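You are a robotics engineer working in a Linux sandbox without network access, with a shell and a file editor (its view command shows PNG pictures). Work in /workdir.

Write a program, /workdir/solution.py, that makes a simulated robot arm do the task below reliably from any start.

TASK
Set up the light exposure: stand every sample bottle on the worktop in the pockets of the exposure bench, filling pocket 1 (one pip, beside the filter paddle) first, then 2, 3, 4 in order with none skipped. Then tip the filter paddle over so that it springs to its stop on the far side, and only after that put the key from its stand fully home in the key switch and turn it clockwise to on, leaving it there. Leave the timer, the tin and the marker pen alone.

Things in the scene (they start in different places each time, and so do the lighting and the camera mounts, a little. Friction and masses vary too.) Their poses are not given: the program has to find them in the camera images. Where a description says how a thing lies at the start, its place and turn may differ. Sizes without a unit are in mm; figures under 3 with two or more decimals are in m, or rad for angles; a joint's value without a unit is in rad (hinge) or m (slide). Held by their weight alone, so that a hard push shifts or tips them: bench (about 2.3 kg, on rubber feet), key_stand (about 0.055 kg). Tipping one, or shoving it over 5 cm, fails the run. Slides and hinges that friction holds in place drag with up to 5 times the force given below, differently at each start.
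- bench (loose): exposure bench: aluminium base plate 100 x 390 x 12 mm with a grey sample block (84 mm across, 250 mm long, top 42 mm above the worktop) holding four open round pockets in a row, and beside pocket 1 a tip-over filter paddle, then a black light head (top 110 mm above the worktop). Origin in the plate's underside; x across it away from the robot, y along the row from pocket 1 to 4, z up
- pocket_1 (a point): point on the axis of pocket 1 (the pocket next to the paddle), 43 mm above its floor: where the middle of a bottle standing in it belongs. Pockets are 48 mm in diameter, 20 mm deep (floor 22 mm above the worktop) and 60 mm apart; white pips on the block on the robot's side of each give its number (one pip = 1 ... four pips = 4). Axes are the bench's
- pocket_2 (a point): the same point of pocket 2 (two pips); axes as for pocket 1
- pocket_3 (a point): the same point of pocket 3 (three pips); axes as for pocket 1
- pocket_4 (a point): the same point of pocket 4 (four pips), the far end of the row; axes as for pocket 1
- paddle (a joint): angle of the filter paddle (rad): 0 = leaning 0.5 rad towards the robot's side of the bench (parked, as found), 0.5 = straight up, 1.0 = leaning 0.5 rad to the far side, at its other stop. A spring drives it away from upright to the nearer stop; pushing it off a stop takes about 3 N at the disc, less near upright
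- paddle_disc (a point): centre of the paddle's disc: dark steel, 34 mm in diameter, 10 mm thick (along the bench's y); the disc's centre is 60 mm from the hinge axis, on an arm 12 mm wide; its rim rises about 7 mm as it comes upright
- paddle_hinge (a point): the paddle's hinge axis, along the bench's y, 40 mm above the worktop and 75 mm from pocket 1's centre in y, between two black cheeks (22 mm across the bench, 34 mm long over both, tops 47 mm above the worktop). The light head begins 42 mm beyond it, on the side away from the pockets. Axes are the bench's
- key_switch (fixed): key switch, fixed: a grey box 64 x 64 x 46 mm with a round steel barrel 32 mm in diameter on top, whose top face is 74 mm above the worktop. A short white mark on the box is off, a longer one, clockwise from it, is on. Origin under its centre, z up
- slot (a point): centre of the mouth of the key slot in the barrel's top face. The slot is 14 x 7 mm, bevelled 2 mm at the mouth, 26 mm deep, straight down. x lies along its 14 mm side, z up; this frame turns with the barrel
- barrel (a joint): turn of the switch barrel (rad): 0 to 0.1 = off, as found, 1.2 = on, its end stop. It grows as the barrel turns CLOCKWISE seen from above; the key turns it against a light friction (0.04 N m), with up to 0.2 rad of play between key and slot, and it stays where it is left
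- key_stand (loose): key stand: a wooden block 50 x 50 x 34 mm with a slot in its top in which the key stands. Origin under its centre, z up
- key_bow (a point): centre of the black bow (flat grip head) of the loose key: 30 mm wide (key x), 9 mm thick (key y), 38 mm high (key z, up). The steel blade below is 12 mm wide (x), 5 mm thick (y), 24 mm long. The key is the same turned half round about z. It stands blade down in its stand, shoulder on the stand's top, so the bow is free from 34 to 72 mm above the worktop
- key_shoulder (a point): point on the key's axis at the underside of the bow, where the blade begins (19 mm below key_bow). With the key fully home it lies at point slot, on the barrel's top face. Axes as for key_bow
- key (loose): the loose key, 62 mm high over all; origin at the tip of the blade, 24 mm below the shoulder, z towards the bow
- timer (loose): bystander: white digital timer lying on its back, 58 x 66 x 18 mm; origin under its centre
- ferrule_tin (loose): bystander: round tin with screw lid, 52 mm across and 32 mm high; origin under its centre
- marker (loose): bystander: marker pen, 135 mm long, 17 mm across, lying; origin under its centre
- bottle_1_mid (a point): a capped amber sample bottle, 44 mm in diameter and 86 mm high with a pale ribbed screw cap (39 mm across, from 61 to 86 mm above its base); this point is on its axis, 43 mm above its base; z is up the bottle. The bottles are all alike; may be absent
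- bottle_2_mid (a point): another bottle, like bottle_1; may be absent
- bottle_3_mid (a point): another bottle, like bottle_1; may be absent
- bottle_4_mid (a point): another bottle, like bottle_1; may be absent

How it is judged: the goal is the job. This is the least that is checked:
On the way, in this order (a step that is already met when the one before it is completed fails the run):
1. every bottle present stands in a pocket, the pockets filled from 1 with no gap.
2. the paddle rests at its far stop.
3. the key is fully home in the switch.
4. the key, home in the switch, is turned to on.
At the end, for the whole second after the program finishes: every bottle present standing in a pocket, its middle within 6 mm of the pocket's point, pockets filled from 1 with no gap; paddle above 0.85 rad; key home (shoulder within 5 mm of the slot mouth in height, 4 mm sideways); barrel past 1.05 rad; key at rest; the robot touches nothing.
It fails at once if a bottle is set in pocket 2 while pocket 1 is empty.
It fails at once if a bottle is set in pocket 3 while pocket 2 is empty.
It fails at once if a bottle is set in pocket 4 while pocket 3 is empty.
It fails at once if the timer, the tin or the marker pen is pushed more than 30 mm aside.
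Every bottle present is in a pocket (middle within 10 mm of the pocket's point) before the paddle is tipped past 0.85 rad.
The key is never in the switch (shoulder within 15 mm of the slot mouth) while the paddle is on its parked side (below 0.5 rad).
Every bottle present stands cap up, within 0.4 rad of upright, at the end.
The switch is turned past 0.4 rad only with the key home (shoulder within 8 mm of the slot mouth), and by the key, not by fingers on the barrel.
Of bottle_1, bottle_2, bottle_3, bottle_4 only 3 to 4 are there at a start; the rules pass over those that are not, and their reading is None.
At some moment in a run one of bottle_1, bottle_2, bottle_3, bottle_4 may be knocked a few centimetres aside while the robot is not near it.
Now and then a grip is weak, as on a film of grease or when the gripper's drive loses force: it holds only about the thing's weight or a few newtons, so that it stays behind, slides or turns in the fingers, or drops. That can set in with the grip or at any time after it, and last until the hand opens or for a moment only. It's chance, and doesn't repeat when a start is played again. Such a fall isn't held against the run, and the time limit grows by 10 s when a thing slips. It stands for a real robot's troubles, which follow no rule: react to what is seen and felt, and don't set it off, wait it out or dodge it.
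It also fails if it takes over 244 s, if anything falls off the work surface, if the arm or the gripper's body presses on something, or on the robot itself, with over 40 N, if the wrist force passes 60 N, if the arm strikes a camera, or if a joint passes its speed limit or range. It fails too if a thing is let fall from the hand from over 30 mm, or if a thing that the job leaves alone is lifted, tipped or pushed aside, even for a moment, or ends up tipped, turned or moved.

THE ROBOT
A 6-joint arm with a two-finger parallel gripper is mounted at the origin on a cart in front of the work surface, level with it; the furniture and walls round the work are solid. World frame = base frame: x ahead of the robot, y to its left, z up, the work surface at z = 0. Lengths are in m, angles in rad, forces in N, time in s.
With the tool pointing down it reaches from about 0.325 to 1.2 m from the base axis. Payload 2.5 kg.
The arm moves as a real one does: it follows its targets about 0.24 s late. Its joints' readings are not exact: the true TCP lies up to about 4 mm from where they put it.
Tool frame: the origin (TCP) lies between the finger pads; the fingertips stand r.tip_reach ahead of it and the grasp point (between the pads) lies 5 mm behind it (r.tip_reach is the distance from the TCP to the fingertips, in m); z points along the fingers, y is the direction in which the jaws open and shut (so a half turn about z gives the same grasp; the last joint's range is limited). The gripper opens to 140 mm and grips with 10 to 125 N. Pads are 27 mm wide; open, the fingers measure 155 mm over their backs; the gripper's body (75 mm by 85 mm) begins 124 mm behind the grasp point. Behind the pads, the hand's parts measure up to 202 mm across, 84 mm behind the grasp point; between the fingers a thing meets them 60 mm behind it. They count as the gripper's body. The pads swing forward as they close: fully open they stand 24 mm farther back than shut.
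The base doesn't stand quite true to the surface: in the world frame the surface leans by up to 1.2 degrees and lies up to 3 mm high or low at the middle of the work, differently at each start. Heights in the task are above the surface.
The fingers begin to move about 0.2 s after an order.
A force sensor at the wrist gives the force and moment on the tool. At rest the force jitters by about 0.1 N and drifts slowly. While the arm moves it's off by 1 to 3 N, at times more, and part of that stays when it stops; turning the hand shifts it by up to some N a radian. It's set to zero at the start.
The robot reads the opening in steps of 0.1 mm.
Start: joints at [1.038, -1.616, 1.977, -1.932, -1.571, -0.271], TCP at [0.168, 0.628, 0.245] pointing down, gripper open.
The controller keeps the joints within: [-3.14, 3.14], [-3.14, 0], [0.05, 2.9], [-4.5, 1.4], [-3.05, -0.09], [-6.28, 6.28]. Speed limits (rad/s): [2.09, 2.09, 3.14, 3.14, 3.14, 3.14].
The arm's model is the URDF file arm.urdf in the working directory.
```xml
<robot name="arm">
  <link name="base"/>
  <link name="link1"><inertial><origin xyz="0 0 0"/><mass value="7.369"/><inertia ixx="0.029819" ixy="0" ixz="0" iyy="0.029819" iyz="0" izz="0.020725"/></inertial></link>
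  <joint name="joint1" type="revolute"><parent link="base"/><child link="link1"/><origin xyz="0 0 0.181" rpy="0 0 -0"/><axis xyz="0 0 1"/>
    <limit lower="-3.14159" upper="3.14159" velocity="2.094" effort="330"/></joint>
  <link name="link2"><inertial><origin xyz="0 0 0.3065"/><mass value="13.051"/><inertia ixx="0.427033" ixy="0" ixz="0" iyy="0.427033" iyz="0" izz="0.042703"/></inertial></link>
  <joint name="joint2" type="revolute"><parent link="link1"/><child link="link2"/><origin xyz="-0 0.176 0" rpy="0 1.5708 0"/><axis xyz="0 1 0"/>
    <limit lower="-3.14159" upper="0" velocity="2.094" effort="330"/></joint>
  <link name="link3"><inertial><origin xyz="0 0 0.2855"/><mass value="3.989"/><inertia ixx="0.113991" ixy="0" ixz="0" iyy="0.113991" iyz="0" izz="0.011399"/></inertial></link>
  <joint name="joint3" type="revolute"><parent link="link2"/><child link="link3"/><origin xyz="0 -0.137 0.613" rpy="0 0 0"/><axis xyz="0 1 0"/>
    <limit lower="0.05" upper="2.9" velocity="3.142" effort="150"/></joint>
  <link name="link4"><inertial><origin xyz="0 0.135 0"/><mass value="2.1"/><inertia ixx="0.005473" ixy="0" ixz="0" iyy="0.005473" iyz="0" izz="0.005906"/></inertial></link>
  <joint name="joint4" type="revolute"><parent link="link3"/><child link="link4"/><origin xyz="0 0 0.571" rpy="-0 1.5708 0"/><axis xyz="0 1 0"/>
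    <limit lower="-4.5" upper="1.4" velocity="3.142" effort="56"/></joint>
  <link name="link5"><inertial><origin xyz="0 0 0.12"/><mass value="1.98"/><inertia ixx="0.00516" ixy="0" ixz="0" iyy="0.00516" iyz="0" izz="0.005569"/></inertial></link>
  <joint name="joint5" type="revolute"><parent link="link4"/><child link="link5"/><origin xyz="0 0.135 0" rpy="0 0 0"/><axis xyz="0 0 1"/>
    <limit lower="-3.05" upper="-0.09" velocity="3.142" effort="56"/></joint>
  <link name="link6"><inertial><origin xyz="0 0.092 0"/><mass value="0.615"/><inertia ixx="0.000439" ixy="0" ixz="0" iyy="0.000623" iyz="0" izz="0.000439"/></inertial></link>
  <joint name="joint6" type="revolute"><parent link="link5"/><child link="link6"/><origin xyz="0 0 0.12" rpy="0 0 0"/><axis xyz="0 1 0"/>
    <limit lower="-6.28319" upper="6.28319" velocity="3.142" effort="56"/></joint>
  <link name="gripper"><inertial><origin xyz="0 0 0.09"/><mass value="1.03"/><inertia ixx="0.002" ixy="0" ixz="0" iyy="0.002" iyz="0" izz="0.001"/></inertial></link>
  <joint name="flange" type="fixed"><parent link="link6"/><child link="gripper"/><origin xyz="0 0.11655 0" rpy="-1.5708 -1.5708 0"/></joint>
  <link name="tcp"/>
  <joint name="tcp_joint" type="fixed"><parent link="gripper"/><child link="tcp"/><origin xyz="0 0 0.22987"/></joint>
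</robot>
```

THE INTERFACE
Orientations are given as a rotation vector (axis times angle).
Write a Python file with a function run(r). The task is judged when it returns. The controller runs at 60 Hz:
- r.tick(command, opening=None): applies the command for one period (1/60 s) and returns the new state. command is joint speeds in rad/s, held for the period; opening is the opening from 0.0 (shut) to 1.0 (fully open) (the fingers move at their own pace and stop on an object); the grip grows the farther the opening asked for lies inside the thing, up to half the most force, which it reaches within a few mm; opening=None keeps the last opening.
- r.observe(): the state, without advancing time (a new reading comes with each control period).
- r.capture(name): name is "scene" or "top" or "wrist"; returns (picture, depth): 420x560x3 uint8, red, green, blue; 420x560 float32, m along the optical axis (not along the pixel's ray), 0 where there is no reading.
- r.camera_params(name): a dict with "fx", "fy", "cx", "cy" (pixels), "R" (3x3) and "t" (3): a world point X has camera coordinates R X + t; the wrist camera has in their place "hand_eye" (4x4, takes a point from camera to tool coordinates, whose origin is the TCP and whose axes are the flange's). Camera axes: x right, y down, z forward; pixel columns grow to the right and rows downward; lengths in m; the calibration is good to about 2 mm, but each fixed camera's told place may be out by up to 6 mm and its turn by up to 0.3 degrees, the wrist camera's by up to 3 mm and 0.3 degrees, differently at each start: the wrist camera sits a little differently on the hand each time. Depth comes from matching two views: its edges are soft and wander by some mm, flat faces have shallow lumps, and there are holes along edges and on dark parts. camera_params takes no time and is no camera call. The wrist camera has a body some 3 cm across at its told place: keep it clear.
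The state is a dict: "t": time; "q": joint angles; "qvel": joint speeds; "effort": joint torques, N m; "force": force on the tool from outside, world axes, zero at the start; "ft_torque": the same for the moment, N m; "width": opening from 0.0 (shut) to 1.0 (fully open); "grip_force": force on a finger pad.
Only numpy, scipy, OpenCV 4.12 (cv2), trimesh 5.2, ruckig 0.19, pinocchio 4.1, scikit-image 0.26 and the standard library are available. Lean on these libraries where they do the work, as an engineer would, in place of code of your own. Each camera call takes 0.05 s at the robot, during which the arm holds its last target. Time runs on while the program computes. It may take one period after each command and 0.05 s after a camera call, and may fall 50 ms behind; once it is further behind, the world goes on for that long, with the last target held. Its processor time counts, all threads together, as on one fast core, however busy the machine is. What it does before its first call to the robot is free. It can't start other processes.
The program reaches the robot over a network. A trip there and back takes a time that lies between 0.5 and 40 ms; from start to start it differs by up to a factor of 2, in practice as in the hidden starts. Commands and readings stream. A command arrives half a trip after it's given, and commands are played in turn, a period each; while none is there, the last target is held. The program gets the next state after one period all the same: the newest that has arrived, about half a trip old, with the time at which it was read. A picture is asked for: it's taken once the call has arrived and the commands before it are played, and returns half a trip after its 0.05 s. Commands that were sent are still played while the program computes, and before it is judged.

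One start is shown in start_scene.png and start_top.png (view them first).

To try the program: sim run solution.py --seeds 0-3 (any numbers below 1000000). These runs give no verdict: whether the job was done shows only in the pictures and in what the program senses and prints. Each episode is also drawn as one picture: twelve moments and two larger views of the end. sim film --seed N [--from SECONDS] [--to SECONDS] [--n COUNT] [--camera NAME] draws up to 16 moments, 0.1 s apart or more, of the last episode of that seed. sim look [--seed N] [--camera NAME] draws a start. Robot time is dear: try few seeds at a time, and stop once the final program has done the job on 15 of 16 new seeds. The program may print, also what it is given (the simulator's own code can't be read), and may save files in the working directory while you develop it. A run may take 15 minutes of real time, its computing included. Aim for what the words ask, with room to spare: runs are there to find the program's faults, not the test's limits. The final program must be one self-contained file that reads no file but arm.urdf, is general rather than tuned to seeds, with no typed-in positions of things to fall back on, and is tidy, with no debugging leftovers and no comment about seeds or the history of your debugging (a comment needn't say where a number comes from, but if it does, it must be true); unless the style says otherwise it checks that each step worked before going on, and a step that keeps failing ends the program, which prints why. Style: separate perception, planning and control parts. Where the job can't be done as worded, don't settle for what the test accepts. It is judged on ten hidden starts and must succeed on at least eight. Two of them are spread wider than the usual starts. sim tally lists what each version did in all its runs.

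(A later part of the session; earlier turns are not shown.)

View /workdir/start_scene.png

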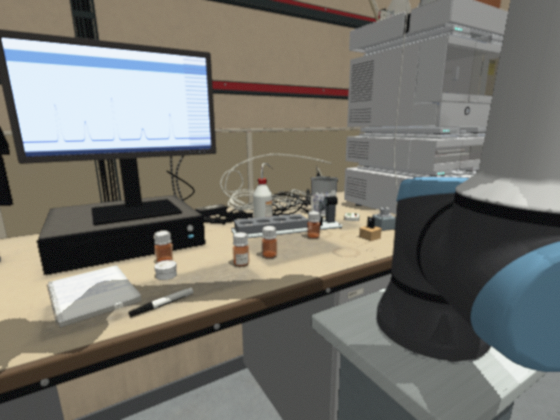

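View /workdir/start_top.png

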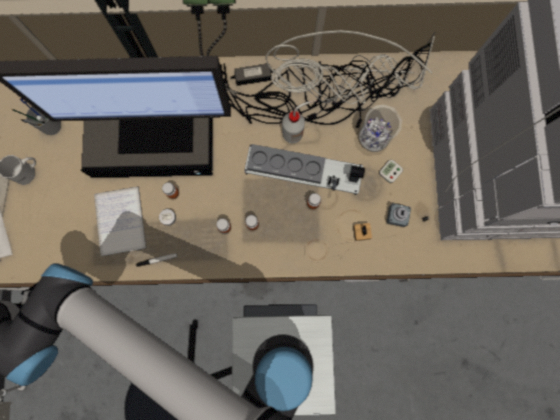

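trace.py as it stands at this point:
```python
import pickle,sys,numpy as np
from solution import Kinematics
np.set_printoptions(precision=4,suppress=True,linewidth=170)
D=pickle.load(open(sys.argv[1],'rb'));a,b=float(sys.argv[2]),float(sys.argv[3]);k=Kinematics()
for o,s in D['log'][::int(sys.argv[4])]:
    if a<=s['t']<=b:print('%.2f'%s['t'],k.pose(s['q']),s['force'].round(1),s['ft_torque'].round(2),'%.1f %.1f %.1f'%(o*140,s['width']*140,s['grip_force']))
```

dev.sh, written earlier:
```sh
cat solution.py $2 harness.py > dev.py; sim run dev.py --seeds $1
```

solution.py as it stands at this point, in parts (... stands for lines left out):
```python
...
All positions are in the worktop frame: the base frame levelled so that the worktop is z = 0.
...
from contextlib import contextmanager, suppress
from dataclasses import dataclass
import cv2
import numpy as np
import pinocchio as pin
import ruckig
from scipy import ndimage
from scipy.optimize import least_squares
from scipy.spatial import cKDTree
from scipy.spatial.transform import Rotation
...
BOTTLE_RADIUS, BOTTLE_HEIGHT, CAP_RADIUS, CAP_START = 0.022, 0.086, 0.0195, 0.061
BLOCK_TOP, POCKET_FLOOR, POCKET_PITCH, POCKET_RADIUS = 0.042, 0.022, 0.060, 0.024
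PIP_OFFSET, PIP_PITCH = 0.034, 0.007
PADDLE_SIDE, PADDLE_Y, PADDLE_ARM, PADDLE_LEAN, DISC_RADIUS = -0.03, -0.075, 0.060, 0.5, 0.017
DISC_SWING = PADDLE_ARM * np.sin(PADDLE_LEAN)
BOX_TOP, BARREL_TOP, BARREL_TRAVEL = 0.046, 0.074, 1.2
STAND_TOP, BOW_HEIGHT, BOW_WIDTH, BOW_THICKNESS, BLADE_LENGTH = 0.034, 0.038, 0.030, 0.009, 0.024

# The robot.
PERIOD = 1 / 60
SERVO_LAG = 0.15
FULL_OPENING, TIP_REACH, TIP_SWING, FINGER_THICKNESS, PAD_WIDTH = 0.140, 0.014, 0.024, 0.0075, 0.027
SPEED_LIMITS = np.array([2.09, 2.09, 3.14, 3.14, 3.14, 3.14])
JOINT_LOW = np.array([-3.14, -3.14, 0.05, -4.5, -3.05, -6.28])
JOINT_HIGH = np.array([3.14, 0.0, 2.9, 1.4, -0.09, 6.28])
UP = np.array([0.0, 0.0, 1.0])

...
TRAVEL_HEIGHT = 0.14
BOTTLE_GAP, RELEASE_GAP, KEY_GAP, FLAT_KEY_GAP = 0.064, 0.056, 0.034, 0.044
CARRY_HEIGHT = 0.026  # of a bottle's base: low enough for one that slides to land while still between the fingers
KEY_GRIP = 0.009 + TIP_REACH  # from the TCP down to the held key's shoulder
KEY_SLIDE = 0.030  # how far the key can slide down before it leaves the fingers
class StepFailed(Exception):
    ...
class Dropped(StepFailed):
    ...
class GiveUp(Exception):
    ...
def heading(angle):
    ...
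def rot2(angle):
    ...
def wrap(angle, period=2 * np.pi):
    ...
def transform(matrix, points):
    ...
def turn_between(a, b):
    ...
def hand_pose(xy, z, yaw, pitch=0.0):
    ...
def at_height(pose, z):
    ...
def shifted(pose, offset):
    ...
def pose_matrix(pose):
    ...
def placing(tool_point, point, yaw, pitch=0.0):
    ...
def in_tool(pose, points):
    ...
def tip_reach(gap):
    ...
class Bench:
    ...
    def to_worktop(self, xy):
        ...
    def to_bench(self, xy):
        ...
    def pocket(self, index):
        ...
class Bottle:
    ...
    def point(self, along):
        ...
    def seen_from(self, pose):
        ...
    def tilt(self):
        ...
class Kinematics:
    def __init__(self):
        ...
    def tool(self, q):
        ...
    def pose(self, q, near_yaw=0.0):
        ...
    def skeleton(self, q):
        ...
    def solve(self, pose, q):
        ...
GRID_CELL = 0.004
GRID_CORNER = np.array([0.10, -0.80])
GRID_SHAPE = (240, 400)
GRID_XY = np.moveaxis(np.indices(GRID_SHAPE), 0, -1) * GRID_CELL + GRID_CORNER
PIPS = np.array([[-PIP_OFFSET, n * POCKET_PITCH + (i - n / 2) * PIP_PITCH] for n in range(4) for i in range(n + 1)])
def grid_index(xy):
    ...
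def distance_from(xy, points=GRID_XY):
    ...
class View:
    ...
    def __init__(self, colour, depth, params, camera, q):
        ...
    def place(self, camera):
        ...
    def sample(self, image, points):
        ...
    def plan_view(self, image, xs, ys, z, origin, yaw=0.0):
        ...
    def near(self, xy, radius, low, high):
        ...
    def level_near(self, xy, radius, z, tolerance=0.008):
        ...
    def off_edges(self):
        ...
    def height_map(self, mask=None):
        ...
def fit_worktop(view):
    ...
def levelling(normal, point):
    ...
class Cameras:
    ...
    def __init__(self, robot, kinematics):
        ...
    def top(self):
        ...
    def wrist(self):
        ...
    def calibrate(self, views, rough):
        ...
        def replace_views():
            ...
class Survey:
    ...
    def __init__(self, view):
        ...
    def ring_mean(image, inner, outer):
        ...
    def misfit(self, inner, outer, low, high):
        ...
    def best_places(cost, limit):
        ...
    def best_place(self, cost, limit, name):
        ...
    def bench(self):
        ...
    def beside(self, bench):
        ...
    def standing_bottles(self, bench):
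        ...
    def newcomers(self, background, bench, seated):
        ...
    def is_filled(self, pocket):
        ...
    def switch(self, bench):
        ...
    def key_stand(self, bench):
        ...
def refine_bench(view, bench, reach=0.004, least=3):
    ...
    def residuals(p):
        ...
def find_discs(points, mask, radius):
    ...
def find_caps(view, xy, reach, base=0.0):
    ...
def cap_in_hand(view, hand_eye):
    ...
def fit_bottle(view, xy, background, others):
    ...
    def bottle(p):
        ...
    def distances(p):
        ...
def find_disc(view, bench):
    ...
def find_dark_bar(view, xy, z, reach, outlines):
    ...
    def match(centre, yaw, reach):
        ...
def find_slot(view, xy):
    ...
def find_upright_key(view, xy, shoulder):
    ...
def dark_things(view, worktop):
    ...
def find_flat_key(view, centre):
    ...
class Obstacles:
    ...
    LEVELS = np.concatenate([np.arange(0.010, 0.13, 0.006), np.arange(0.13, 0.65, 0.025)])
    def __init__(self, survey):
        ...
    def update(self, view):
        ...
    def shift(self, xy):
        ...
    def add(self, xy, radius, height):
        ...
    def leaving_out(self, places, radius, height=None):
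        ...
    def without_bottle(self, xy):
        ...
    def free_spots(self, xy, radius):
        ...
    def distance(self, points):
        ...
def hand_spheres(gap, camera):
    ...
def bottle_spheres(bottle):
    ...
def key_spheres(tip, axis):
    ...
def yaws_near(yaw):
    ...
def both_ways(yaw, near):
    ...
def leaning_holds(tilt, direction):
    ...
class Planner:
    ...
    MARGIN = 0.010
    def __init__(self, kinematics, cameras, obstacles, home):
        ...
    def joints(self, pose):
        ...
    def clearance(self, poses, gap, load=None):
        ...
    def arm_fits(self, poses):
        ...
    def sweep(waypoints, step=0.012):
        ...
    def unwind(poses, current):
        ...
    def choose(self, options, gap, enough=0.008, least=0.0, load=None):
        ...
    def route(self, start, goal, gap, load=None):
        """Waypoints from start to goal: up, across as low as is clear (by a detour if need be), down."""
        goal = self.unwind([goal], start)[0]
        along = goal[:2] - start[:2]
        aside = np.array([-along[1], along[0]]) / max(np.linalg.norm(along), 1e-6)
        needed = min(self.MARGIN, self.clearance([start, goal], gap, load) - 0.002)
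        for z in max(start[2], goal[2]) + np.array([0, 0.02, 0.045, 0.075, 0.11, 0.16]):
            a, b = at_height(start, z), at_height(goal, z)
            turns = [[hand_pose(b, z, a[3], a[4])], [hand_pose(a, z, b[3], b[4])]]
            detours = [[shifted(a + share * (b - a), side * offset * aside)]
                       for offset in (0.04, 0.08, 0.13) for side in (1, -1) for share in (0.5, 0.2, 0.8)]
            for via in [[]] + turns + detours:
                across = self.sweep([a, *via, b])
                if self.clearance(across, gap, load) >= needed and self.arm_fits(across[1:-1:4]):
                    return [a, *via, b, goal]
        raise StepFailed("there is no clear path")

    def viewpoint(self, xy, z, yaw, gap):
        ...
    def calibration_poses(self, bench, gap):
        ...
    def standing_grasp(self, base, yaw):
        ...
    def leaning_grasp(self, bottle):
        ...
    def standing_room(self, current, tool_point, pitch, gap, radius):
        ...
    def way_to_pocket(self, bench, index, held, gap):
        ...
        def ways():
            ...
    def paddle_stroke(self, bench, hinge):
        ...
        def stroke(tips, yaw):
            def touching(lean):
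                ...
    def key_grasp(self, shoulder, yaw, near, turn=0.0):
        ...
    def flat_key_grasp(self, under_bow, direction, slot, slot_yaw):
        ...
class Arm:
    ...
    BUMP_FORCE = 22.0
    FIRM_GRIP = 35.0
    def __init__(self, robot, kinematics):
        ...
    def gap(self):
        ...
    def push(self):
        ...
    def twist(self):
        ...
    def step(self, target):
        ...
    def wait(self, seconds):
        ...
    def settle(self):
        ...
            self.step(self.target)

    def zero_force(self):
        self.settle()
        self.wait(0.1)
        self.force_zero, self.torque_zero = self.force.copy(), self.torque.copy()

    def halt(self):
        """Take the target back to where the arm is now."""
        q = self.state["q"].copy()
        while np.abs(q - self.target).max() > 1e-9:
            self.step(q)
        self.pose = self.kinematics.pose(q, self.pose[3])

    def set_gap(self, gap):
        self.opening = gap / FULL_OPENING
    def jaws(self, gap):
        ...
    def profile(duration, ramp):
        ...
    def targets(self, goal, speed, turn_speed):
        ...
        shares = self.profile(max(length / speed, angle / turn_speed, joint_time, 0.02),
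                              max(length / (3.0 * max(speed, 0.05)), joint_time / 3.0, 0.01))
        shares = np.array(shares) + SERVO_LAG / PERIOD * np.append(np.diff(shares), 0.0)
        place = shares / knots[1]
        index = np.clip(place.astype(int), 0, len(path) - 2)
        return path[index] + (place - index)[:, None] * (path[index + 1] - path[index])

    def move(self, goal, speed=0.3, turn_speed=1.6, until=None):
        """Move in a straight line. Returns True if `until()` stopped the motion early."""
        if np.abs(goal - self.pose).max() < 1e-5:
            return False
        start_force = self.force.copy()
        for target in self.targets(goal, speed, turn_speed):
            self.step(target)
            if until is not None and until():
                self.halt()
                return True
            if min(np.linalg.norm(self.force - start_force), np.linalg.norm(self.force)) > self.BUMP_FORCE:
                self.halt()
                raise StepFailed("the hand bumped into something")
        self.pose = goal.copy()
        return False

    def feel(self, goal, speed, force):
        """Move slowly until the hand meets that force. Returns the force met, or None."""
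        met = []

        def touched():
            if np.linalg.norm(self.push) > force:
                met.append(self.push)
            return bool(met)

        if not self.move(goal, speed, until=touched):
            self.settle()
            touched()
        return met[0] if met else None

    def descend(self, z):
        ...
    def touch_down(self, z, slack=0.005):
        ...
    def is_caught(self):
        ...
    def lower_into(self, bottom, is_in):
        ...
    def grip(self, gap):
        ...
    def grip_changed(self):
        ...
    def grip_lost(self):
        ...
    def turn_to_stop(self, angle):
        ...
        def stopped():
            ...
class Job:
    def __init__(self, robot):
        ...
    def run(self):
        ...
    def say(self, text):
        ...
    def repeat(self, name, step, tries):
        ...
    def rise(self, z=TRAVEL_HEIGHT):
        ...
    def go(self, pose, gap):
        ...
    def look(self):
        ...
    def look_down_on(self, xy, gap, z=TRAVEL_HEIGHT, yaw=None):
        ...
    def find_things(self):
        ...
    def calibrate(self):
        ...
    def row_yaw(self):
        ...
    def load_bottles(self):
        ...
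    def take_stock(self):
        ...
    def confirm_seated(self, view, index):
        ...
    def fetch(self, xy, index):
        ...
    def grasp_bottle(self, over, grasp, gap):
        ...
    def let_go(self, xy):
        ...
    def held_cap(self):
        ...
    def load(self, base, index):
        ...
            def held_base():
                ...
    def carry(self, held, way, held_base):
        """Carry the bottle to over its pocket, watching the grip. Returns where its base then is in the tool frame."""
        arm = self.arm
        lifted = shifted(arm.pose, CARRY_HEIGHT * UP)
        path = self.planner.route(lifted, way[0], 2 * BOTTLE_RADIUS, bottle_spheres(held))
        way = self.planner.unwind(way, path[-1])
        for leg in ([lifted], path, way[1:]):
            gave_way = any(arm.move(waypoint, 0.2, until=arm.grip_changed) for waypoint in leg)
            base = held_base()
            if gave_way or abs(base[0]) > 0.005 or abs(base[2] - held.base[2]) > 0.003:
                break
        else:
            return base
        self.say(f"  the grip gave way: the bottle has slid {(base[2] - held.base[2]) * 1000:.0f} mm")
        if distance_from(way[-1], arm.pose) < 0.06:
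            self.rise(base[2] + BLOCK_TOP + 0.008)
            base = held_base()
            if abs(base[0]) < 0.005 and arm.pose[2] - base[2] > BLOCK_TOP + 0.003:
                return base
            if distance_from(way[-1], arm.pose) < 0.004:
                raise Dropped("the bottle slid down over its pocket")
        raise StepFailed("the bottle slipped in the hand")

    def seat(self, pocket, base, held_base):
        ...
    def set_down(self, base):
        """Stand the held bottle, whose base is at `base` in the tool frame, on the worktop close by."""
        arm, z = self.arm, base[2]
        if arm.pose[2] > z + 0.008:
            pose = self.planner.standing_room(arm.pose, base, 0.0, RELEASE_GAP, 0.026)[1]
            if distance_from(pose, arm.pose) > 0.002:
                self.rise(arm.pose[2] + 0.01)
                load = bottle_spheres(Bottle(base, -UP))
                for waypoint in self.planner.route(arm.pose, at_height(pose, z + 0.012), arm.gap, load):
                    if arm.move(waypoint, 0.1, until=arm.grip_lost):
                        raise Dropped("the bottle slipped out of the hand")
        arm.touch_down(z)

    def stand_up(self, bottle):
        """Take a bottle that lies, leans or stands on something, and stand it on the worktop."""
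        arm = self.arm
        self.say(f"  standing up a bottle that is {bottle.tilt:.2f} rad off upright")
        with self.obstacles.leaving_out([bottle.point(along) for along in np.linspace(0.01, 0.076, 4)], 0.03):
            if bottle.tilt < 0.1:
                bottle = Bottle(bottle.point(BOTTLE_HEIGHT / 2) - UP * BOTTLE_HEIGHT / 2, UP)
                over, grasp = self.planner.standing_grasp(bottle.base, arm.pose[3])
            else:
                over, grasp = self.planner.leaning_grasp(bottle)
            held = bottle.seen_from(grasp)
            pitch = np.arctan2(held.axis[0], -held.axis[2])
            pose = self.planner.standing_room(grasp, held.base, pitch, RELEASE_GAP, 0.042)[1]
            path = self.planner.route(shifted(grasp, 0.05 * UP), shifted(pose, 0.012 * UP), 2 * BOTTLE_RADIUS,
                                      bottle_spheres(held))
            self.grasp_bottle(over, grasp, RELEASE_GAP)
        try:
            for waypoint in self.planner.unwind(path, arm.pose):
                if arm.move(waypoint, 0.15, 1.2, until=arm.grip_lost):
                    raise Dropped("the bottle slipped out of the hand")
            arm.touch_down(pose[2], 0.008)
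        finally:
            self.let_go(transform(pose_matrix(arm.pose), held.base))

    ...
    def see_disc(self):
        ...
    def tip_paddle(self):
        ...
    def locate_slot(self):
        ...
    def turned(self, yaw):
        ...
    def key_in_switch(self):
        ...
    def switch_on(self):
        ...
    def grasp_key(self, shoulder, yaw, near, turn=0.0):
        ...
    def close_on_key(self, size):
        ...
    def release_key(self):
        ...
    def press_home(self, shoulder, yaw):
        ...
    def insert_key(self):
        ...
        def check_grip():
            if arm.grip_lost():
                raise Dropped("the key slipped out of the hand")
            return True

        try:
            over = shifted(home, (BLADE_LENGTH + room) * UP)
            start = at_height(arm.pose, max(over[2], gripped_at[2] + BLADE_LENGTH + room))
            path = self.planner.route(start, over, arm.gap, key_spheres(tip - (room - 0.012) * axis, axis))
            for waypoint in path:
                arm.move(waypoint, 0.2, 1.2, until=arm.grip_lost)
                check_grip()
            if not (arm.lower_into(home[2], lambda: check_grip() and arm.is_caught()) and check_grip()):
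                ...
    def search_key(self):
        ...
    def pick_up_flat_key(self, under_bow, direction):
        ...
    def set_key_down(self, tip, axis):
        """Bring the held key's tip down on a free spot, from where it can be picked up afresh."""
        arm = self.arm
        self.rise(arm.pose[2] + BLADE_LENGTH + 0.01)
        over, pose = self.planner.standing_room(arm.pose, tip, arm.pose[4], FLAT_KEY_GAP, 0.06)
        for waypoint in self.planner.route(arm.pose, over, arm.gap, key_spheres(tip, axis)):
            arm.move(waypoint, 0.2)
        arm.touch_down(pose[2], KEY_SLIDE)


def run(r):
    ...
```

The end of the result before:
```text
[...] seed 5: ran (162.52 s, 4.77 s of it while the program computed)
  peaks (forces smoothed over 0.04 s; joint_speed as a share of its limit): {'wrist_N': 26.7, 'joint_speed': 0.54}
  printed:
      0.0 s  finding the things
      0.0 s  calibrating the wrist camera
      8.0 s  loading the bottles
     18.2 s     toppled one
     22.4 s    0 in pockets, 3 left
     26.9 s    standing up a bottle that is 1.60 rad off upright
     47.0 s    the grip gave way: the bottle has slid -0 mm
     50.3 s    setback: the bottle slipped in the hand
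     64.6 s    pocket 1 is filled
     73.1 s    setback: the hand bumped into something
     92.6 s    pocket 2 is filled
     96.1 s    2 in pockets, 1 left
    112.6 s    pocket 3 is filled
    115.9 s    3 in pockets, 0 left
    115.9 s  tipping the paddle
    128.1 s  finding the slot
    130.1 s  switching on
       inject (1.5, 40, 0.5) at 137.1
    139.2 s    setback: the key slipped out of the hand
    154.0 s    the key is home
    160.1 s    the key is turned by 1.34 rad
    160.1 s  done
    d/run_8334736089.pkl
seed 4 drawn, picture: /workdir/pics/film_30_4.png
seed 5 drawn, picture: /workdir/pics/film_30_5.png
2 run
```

```bash
cd /workdir; F=d/run_8334736089.pkl; python trace.py $F 46 47.6 9; echo; python trace.py $F 69 74 12; sim film --seed 5 --from 26 --to 42 --n 12 --camera top;  sim film --seed 4 --from 78 --to 94 --n 8 --camera top;python trace.py d/run_8313890543.pkl 80 86 30
```

View /workdir/pics/part_4_5.png

View /workdir/pics/part_5_4.png

```text
46.13 [ 0.4363 -0.0337  0.0425  1.8887  0.0145] [0.2 0.1 5.9] [ 0.01 -0.13  0.  ] 25.0 40.0 61.4
46.35 [ 0.4362 -0.0336  0.0426  1.8887  0.0146] [ 0.4 -0.3  0.6] [-0.12 -0.18 -0.01] 25.0 40.0 61.5
46.50 [ 0.4356 -0.0334  0.0468  1.8886  0.0158] [-0.1 -0.  -2.1] [-0.06  0.01  0.01] 25.0 40.0 61.6
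46.65 [ 0.4358 -0.0337  0.0588  1.8887  0.0155] [-0.5 -0.5 -1.5] [-0.08 -0.    0.  ] 25.0 40.0 61.6
46.80 [ 0.436  -0.0339  0.0669  1.8888  0.0149] [ 0.  -0.2 -0.7] [-0.06  0.    0.  ] 25.0 40.0 61.6
47.01 [ 0.4357 -0.0338  0.0681  1.8887  0.0152] [-0.  -0.2 -1.3] [-0.06  0.01  0.  ] 25.0 42.6 14.5
47.28 [ 0.4357 -0.0338  0.068   1.8887  0.0154] [-0.  -0.2 -1.6] [-0.06  0.01  0.  ] 25.0 39.5 65.7
47.43 [ 0.4357 -0.0338  0.0678  1.8887  0.0153] [ 0.1  0.3 -1.1] [-0.06 -0.    0.01] 25.0 39.5 65.7
47.58 [ 0.4357 -0.0337  0.0653  1.8887  0.0153] [ 0.1  0.1 -1. ] [-0.06  0.   -0.  ] 25.0 39.5 65.7

69.08 [ 0.461   0.1135  0.1411 -1.1898 -0.0146] [-0.1 -0.2 -0.3] [-0.07 -0.01 -0.02] 64.0 64.0 0.0
69.28 [ 0.461   0.1138  0.1411 -1.2012 -0.0147] [-0.  -0.5 -0.2] [-0.08 -0.01 -0.03] 64.0 64.0 0.0
69.47 [ 0.4611  0.1137  0.1405 -1.2006 -0.0147] [ 0.3 -0.8  0.2] [-0.09 -0.02 -0.02] 64.0 64.0 0.0
69.67 [ 0.4613  0.1139  0.1318 -1.2002 -0.0145] [-0.  -0.4  1. ] [-0.06 -0.01 -0.01] 64.0 64.0 0.0
69.88 [ 0.4614  0.1142  0.1121 -1.2001 -0.0147] [ 0.3 -0.8  0.5] [-0.07 -0.02 -0.01] 64.0 64.0 0.0
70.08 [ 0.4615  0.1145  0.09   -1.2001 -0.0147] [ 0.2 -0.8  0.3] [-0.08 -0.01 -0.02] 64.0 64.0 0.0
70.28 [ 0.4616  0.1149  0.068  -1.2001 -0.0147] [ 0.5 -0.5  1.4] [-0.07 -0.03 -0.02] 64.0 64.0 0.0
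70.47 [ 0.4613  0.1152  0.0505 -1.2001 -0.0149] [ 0.4 -0.3 -0.4] [-0.07 -0.02 -0.03] 64.0 64.0 0.0
70.67 [ 0.4612  0.1154  0.0448 -1.2001 -0.0149] [ 0.5 -0.6 -0.1] [-0.06 -0.01 -0.01] 64.0 64.0 0.0
70.88 [ 0.4613  0.1154  0.0446 -1.2001 -0.0148] [ 0.2 -0.4  0.2] [-0.06 -0.01 -0.01] 25.0 64.0 0.0
71.08 [ 0.4618  0.1153  0.0451 -1.2001 -0.0142] [-0.7 -0.6  7.2] [-0.09  0.28 -0.01] 25.0 40.0 61.3
71.28 [ 0.4614  0.1153  0.0451 -1.2001 -0.0146] [ 0.1 -0.2 -1.4] [-0.08  0.03 -0.02] 25.0 42.4 19.3
71.47 [ 0.4611  0.1152  0.0553 -1.2001 -0.0151] [-0.  -0.6 -1. ] [-0.1   0.05 -0.01] 25.0 43.2 2.8
71.67 [ 0.4617  0.1146  0.0829 -1.2001 -0.0148] [ 0.3 -0.7 -0.1] [-0.1   0.03 -0.02] 25.0 38.3 3.5
71.88 [ 0.4617  0.1143  0.1023 -1.2    -0.0144] [ 0.5 -0.8  0.7] [-0.09 -0.02 -0.02] 25.0 29.1 0.0
72.08 [ 0.4613  0.1143  0.1049 -1.2017 -0.0136] [ 0.6 -0.8  0. ] [-0.11 -0.01 -0.01] 25.0 25.0 0.0
72.28 [ 0.4605  0.1144  0.1046 -1.2642  0.0237] [ 0.5 -0.3  0.3] [-0.1   0.01 -0.02] 25.0 25.0 0.0
72.47 [ 0.4579  0.115   0.1037 -1.4417  0.1281] [-0.5  0.3  1.6] [ 0.43 -0.01 -0.01] 25.0 25.0 0.6
72.67 [ 0.4566  0.116   0.1043 -1.6532  0.2529] [ 0.5  2.1 12. ] [ 0.56 -0.36  0.05] 25.0 25.0 5.8
72.88 [ 0.4556  0.1172  0.1048 -1.8649  0.3791] [ 2.1  3.2 18.7] [-0.15 -0.53  0.15] 25.0 25.0 9.1
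73.08 [ 0.4549  0.1183  0.1052 -2.073   0.5054] [ 5.   4.4 25.3] [-1.38 -0.21  0.34] 25.0 25.0 12.7
73.28 [ 0.4554  0.1182  0.1054 -2.0837  0.5112] [ 0.6 -0.1 17.7] [-1.62  0.7  -0.01] 25.0 25.0 8.8
73.47 [ 0.4544  0.1178  0.1137 -2.0277  0.4772] [-0.3 -0.7 -0.7] [ 0.95 -0.49 -0.04] 25.0 25.0 0.0
73.67 [ 0.4552  0.1175  0.1338 -2.0102  0.4665] [ 0.1 -0.3  0.8] [ 0.88 -0.45 -0.01] 25.0 25.0 0.0
73.88 [ 0.4552  0.1174  0.1409 -2.006   0.4641] [ 0.2 -0.5  0.4] [ 0.92 -0.48 -0.01] 64.0 25.0 0.0
picture: /workdir/pics/part_4_5.png
picture: /workdir/pics/part_5_4.png
80.49 [ 0.3715  0.2766  0.1057 -1.2048  0.0079] [ 0.  -0.5 -1.3] [-0.06 -0.05 -0.  ] 25.0 40.2 61.6
80.99 [ 0.3774  0.2744  0.1046 -1.3885  0.2838] [ 0.1  0.7 -0.9] [ 0.75  0.1  -0.02] 25.0 40.2 61.6
81.49 [ 0.3857  0.2733  0.1048 -1.6003  0.6053] [ 0.8  0.1 -1.1] [ 1.53 -0.09 -0.03] 25.0 40.2 61.6
81.99 [ 0.3914  0.2731  0.1051 -1.7245  0.805 ] [ 0.3  0.4 -0.9] [ 1.9  -0.34 -0.02] 25.0 40.2 61.6
82.49 [ 0.3911  0.273   0.0615 -1.7237  0.8054] [ 0.6  1.2 -2.2] [ 2.01 -0.35 -0.02] 25.0 40.2 61.6
82.99 [ 0.391   0.273   0.0527 -1.7236  0.8051] [ 0.7  0.7 -0.3] [ 1.71 -0.31 -0.02] 64.0 64.0 0.0
83.49 [ 0.391   0.2729  0.0528 -1.7236  0.8052] [ 0.7  0.4 -0.3] [ 1.7  -0.31 -0.02] 64.0 64.0 0.0
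83.99 [ 0.3912  0.273   0.0745 -1.7237  0.8057] [ 0.4  0.7 -1.1] [ 1.79 -0.33 -0.01] 64.0 64.0 0.0
84.49 [ 0.3924  0.2737  0.1564 -1.7236  0.8046] [0.5 0.2 0.7] [ 1.6  -0.29 -0.01] 64.0 64.0 0.0
85.15 [ 0.3924  0.2737  0.1933 -1.7237  0.8059] [ 0.9  0.4 -0.9] [ 1.79 -0.32 -0.02] 64.0 64.0 0.0
85.65 [ 0.3915  0.2757  0.2468 -1.7237  0.805 ] [ 1.2 -0.8 -0. ] [ 1.58 -0.39  0.08] 64.0 64.0 0.0
```

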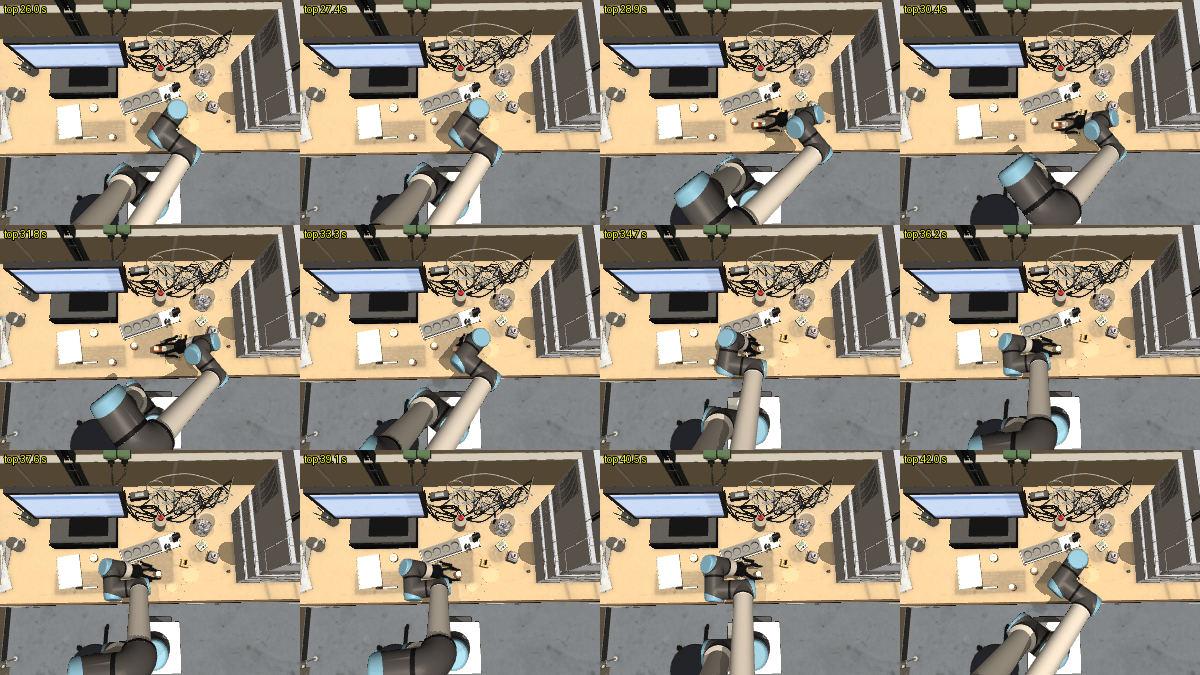

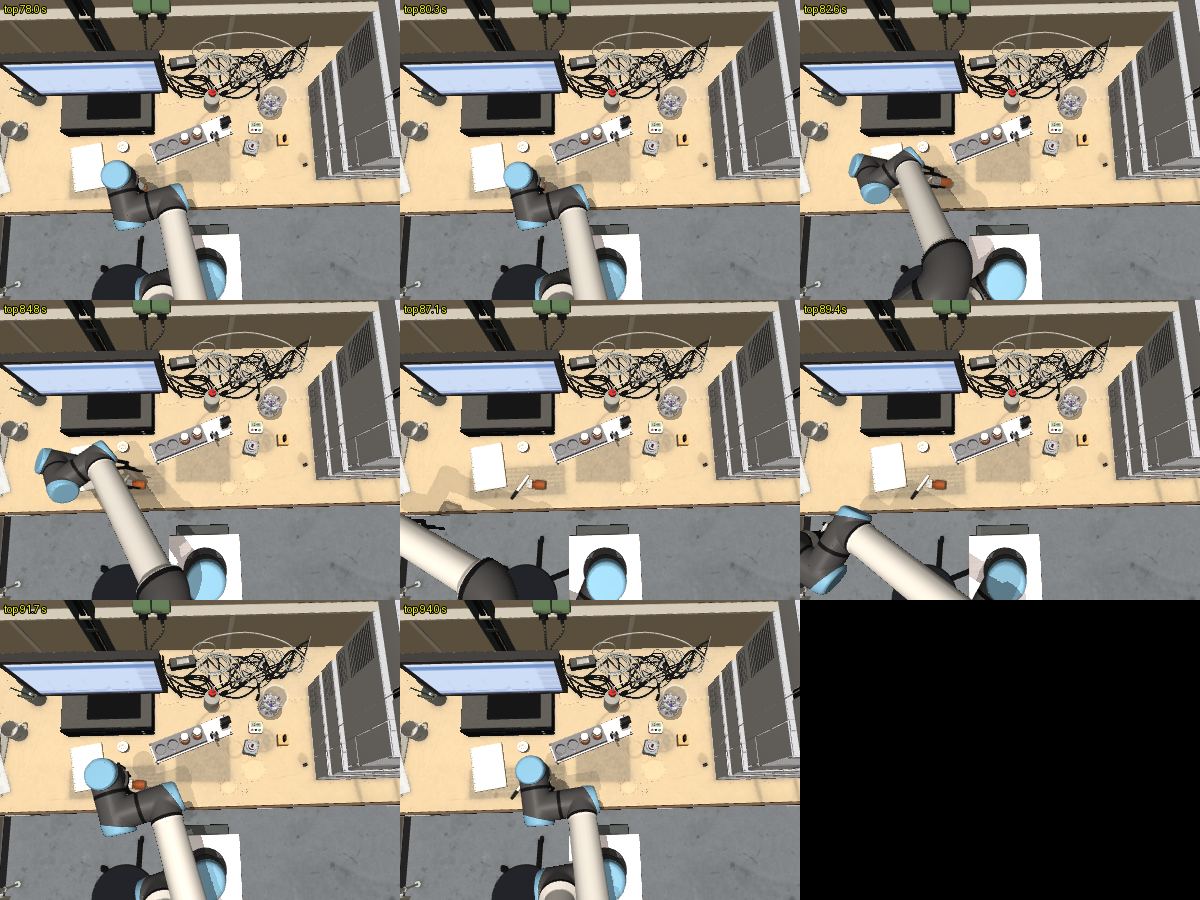

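```bash
cd /workdir; python trace.py d/run_8031180782.pkl 37.9 39.6 8; python - <<'E'
exec(open('ed.py').read())
rep('''            turns = [[hand_pose(b, z, a[3], a[4])], [hand_pose(a, z, b[3], b[4])]]
''','''            plumb_a, plumb_b = hand_pose(a, z, a[3]), hand_pose(b, z, b[3])
            turns = [[plumb_a, plumb_b], [plumb_a, hand_pose(b, z, a[3]), plumb_b],
                     [plumb_a, hand_pose(a, z, b[3]), plumb_b]]
''')
rep('''    def halt(self):
        """Take the target back to where the arm is now."""
        q = self.state["q"].copy()
''','''    def halt(self, coast=False):
        """Take the target back to where the arm is now, or with `coast` to where it can stop without backing."""
        q = self.state["q"] + (SERVO_DELAY * self.state["qvel"] if coast else 0.0)
''')
rep("SERVO_LAG = 0.15","SERVO_DELAY, SERVO_LAG = 0.10, 0.15")
rep("turn_speed=1.6, until=None):","turn_speed=1.6, until=None, coast=False):")
rep('''                self.halt()
                return True''','''                self.halt(coast)
                return True''')
rep('''    def feel(self''','''    def carry(self, waypoints, until, speed=0.17):
        """Move a load along the waypoints. Returns True if `until()` stopped the motion early."""
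        return any(self.move(waypoint, speed, 1.2, until, coast=True) for waypoint in waypoints)

    def feel(self''')
rep("any(arm.move(waypoint, 0.2, until=arm.grip_changed) for waypoint in leg)","arm.carry(leg, arm.grip_changed)")
rep('''                for waypoint in self.planner.route(arm.pose, at_height(pose, z + 0.012), arm.gap, load):
                    if arm.move(waypoint, 0.1, until=arm.grip_lost):
                        raise Dropped("the bottle slipped out of the hand")
''','''                path = self.planner.route(arm.pose, at_height(pose, z + 0.012), arm.gap, load)
                if arm.carry(path, arm.grip_lost, 0.1):
                    raise Dropped("the bottle slipped out of the hand")
''')
rep('''            for waypoint in self.planner.unwind(path, arm.pose):
                if arm.move(waypoint, 0.15, 1.2, until=arm.grip_lost):
                    raise Dropped("the bottle slipped out of the hand")
''','''            if arm.carry([shifted(arm.pose, 0.03 * UP)], arm.grip_changed, 0.08):
                arm.touch_down(grasp[2])
                raise StepFailed("the grip on the bottle gave way")
            if arm.carry(self.planner.unwind(path, arm.pose), arm.grip_lost):
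                raise Dropped("the bottle slipped out of the hand")
''')
rep('''            for waypoint in path:
                arm.move(waypoint, 0.2, 1.2, until=arm.grip_lost)
                check_grip()
''','''            arm.carry(path, arm.grip_lost)
            arm.settle()
            check_grip()
''')
rep('''        for waypoint in self.planner.route(arm.pose, over, arm.gap, key_spheres(tip, axis)):
            arm.move(waypoint, 0.2)
''','''        arm.carry(self.planner.route(arm.pose, over, arm.gap, key_spheres(tip, axis)), arm.grip_lost)
''')
save()
E
sed "s/^PLAN=.*/PLAN={'key':(2.35,40,0.5)}/" x_fault.py > x_key.py; cat >> x_key.py <<'E'
Job.load_bottles=lambda s:None
Job.tip_paddle=lambda s:None
E
sh dev.sh 6-8 x_key.py
```

```text
37.95 [0.5168 0.0101 0.0715 1.4254 0.0089] [ 0.8  0.1 -1.6] [-0.09 -0.07 -0.  ] 25.0 39.9 61.6
38.08 [0.5317 0.0019 0.0715 1.4254 0.0089] [ 1.2 -0.6 -1.3] [-0.1 -0.1 -0. ] 45.0 39.9 61.6
38.22 [ 0.5376 -0.0014  0.0714  1.4254  0.0089] [ 0.7 -0.6 -0.1] [-0.07 -0.04 -0.  ] 25.0 44.8 0.0
38.35 [ 0.5377 -0.0014  0.0714  1.4254  0.0089] [-0.1  0.1 -0.2] [-0.03  0.04 -0.  ] 25.0 45.0 0.0
38.48 [ 0.5374 -0.0011  0.0718  1.4254  0.0087] [ 0.7 -0.3  3.2] [-0.11 -0.19 -0.  ] 25.0 35.5 61.2
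38.62 [ 0.537  -0.0009  0.0718  1.4254  0.0087] [ 1.  -0.8  3.5] [-0.16 -0.22  0.  ] 25.0 35.5 61.2
38.75 [ 0.5368 -0.0009  0.0718  1.4254  0.0087] [ 0.9 -0.4  3.1] [-0.17 -0.23 -0.  ] 25.0 35.5 61.2
38.88 [ 0.5368 -0.0008  0.0718  1.4253  0.0087] [ 0.9 -0.6  3.5] [-0.18 -0.25 -0.  ] 25.0 35.5 61.2
39.08 [ 0.5367 -0.0008  0.0718  1.4253  0.0087] [ 0.7 -0.7  3.3] [-0.17 -0.24 -0.01] 25.0 35.5 61.2
39.22 [ 0.5367 -0.0008  0.0718  1.4253  0.0087] [ 1.2 -0.5  2.9] [-0.18 -0.25 -0.01] 25.0 35.5 61.2
39.35 [ 0.5367 -0.0008  0.0718  1.4253  0.0087] [ 1.  -0.8  3.1] [-0.17 -0.24 -0.01] 25.0 35.5 61.2
39.48 [ 0.5367 -0.0008  0.0718  1.4253  0.0087] [ 0.7 -0.6  3.2] [-0.18 -0.25  0.  ] 25.0 35.5 61.2
seed 6: ran (62.28 s, 7.95 s of it while the program computed)
  peaks (forces smoothed over 0.04 s; joint_speed as a share of its limit): {'wrist_N': 4.75, 'joint_speed': 0.52}
  printed:
      0.0 s  finding the things
      0.0 s  calibrating the wrist camera
      8.1 s  loading the bottles
      8.1 s  tipping the paddle
      8.1 s  finding the slot
     10.5 s  switching on
       inject (2.35, 40, 0.5) at 19.1
     21.2 s    setback: the key slipped out of the hand
     28.9 s    picking up the fallen key
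     28.9 s    setback: there is no room to pick the key up
     36.7 s    picking up the fallen key
     36.7 s    setback: there is no room to pick the key up
     44.6 s    picking up the fallen key
     44.6 s    setback: there is no room to pick the key up
     52.4 s    picking up the fallen key
     52.4 s    setback: there is no room to pick the key up
     60.2 s    picking up the fallen key
     60.2 s    setback: there is no room to pick the key up
    stopped: switching on failed 6 times, last because there is no room to pick the key up
    d/run_8509563192.pkl
seed 7: ran (74.72 s, 10.15 s of it while the program computed)
  peaks (forces smoothed over 0.04 s; joint_speed as a share of its limit): {'wrist_N': 5.54, 'joint_speed': 0.55}
  printed:
      0.0 s  finding the things
      0.0 s  calibrating the wrist camera
      8.1 s  loading the bottles
      8.1 s  tipping the paddle
      8.1 s  finding the slot
     10.7 s  switching on
       inject (2.35, 40, 0.5) at 18.3
     25.8 s    setback: the key slipped out of the hand
     34.9 s    picking up the fallen key
     34.9 s    setback: there is no room to pick the key up
     44.3 s    picking up the fallen key
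     44.3 s    setback: there is no room to pick the key up
     53.7 s    picking up the fallen key
     53.7 s    setback: there is no room to pick the key up
     63.0 s    picking up the fallen key
     63.0 s    setback: there is no room to pick the key up
     72.5 s    picking up the fallen key
     72.5 s    setback: there is no room to pick the key up
    stopped: switching on failed 6 times, last because there is no room to pick the key up
    d/run_8518828339.pkl
seed 8: ran (63.98 s, 7.8 s of it while the program computed)
  peaks (forces smoothed over 0.04 s; joint_speed as a share of its limit): {'wrist_N': 5.96, 'joint_speed': 0.55}
  printed:
      0.0 s  finding the things
      0.0 s  calibrating the wrist camera
      8.3 s  loading the bottles
      8.3 s  tipping the paddle
      8.3 s  finding the slot
     10.7 s  switching on
       inject (2.35, 40, 0.5) at 18.2
     20.6 s    setback: the key slipped out of the hand
     28.7 s    picking up the fallen key
     28.7 s    setback: there is no room to pick the key up
     37.1 s    picking up the fallen key
     37.1 s    setback: there is no room to pick the key up
     45.3 s    picking up the fallen key
     45.3 s    setback: there is no room to pick the key up
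     53.6 s    picking up the fallen key
     53.6 s    setback: there is no room to pick the key up
     62.0 s    picking up the fallen key
     62.0 s    setback: there is no room to pick the key up
    stopped: switching on failed 6 times, last because there is no room to pick the key up
    d/run_8509127025.pkl
seed 6 drawn, picture: /workdir/pics/film_33_6.png
seed 7 drawn, picture: /workdir/pics/film_33_7.png
seed 8 drawn, picture: /workdir/pics/film_33_8.png
3 run
```

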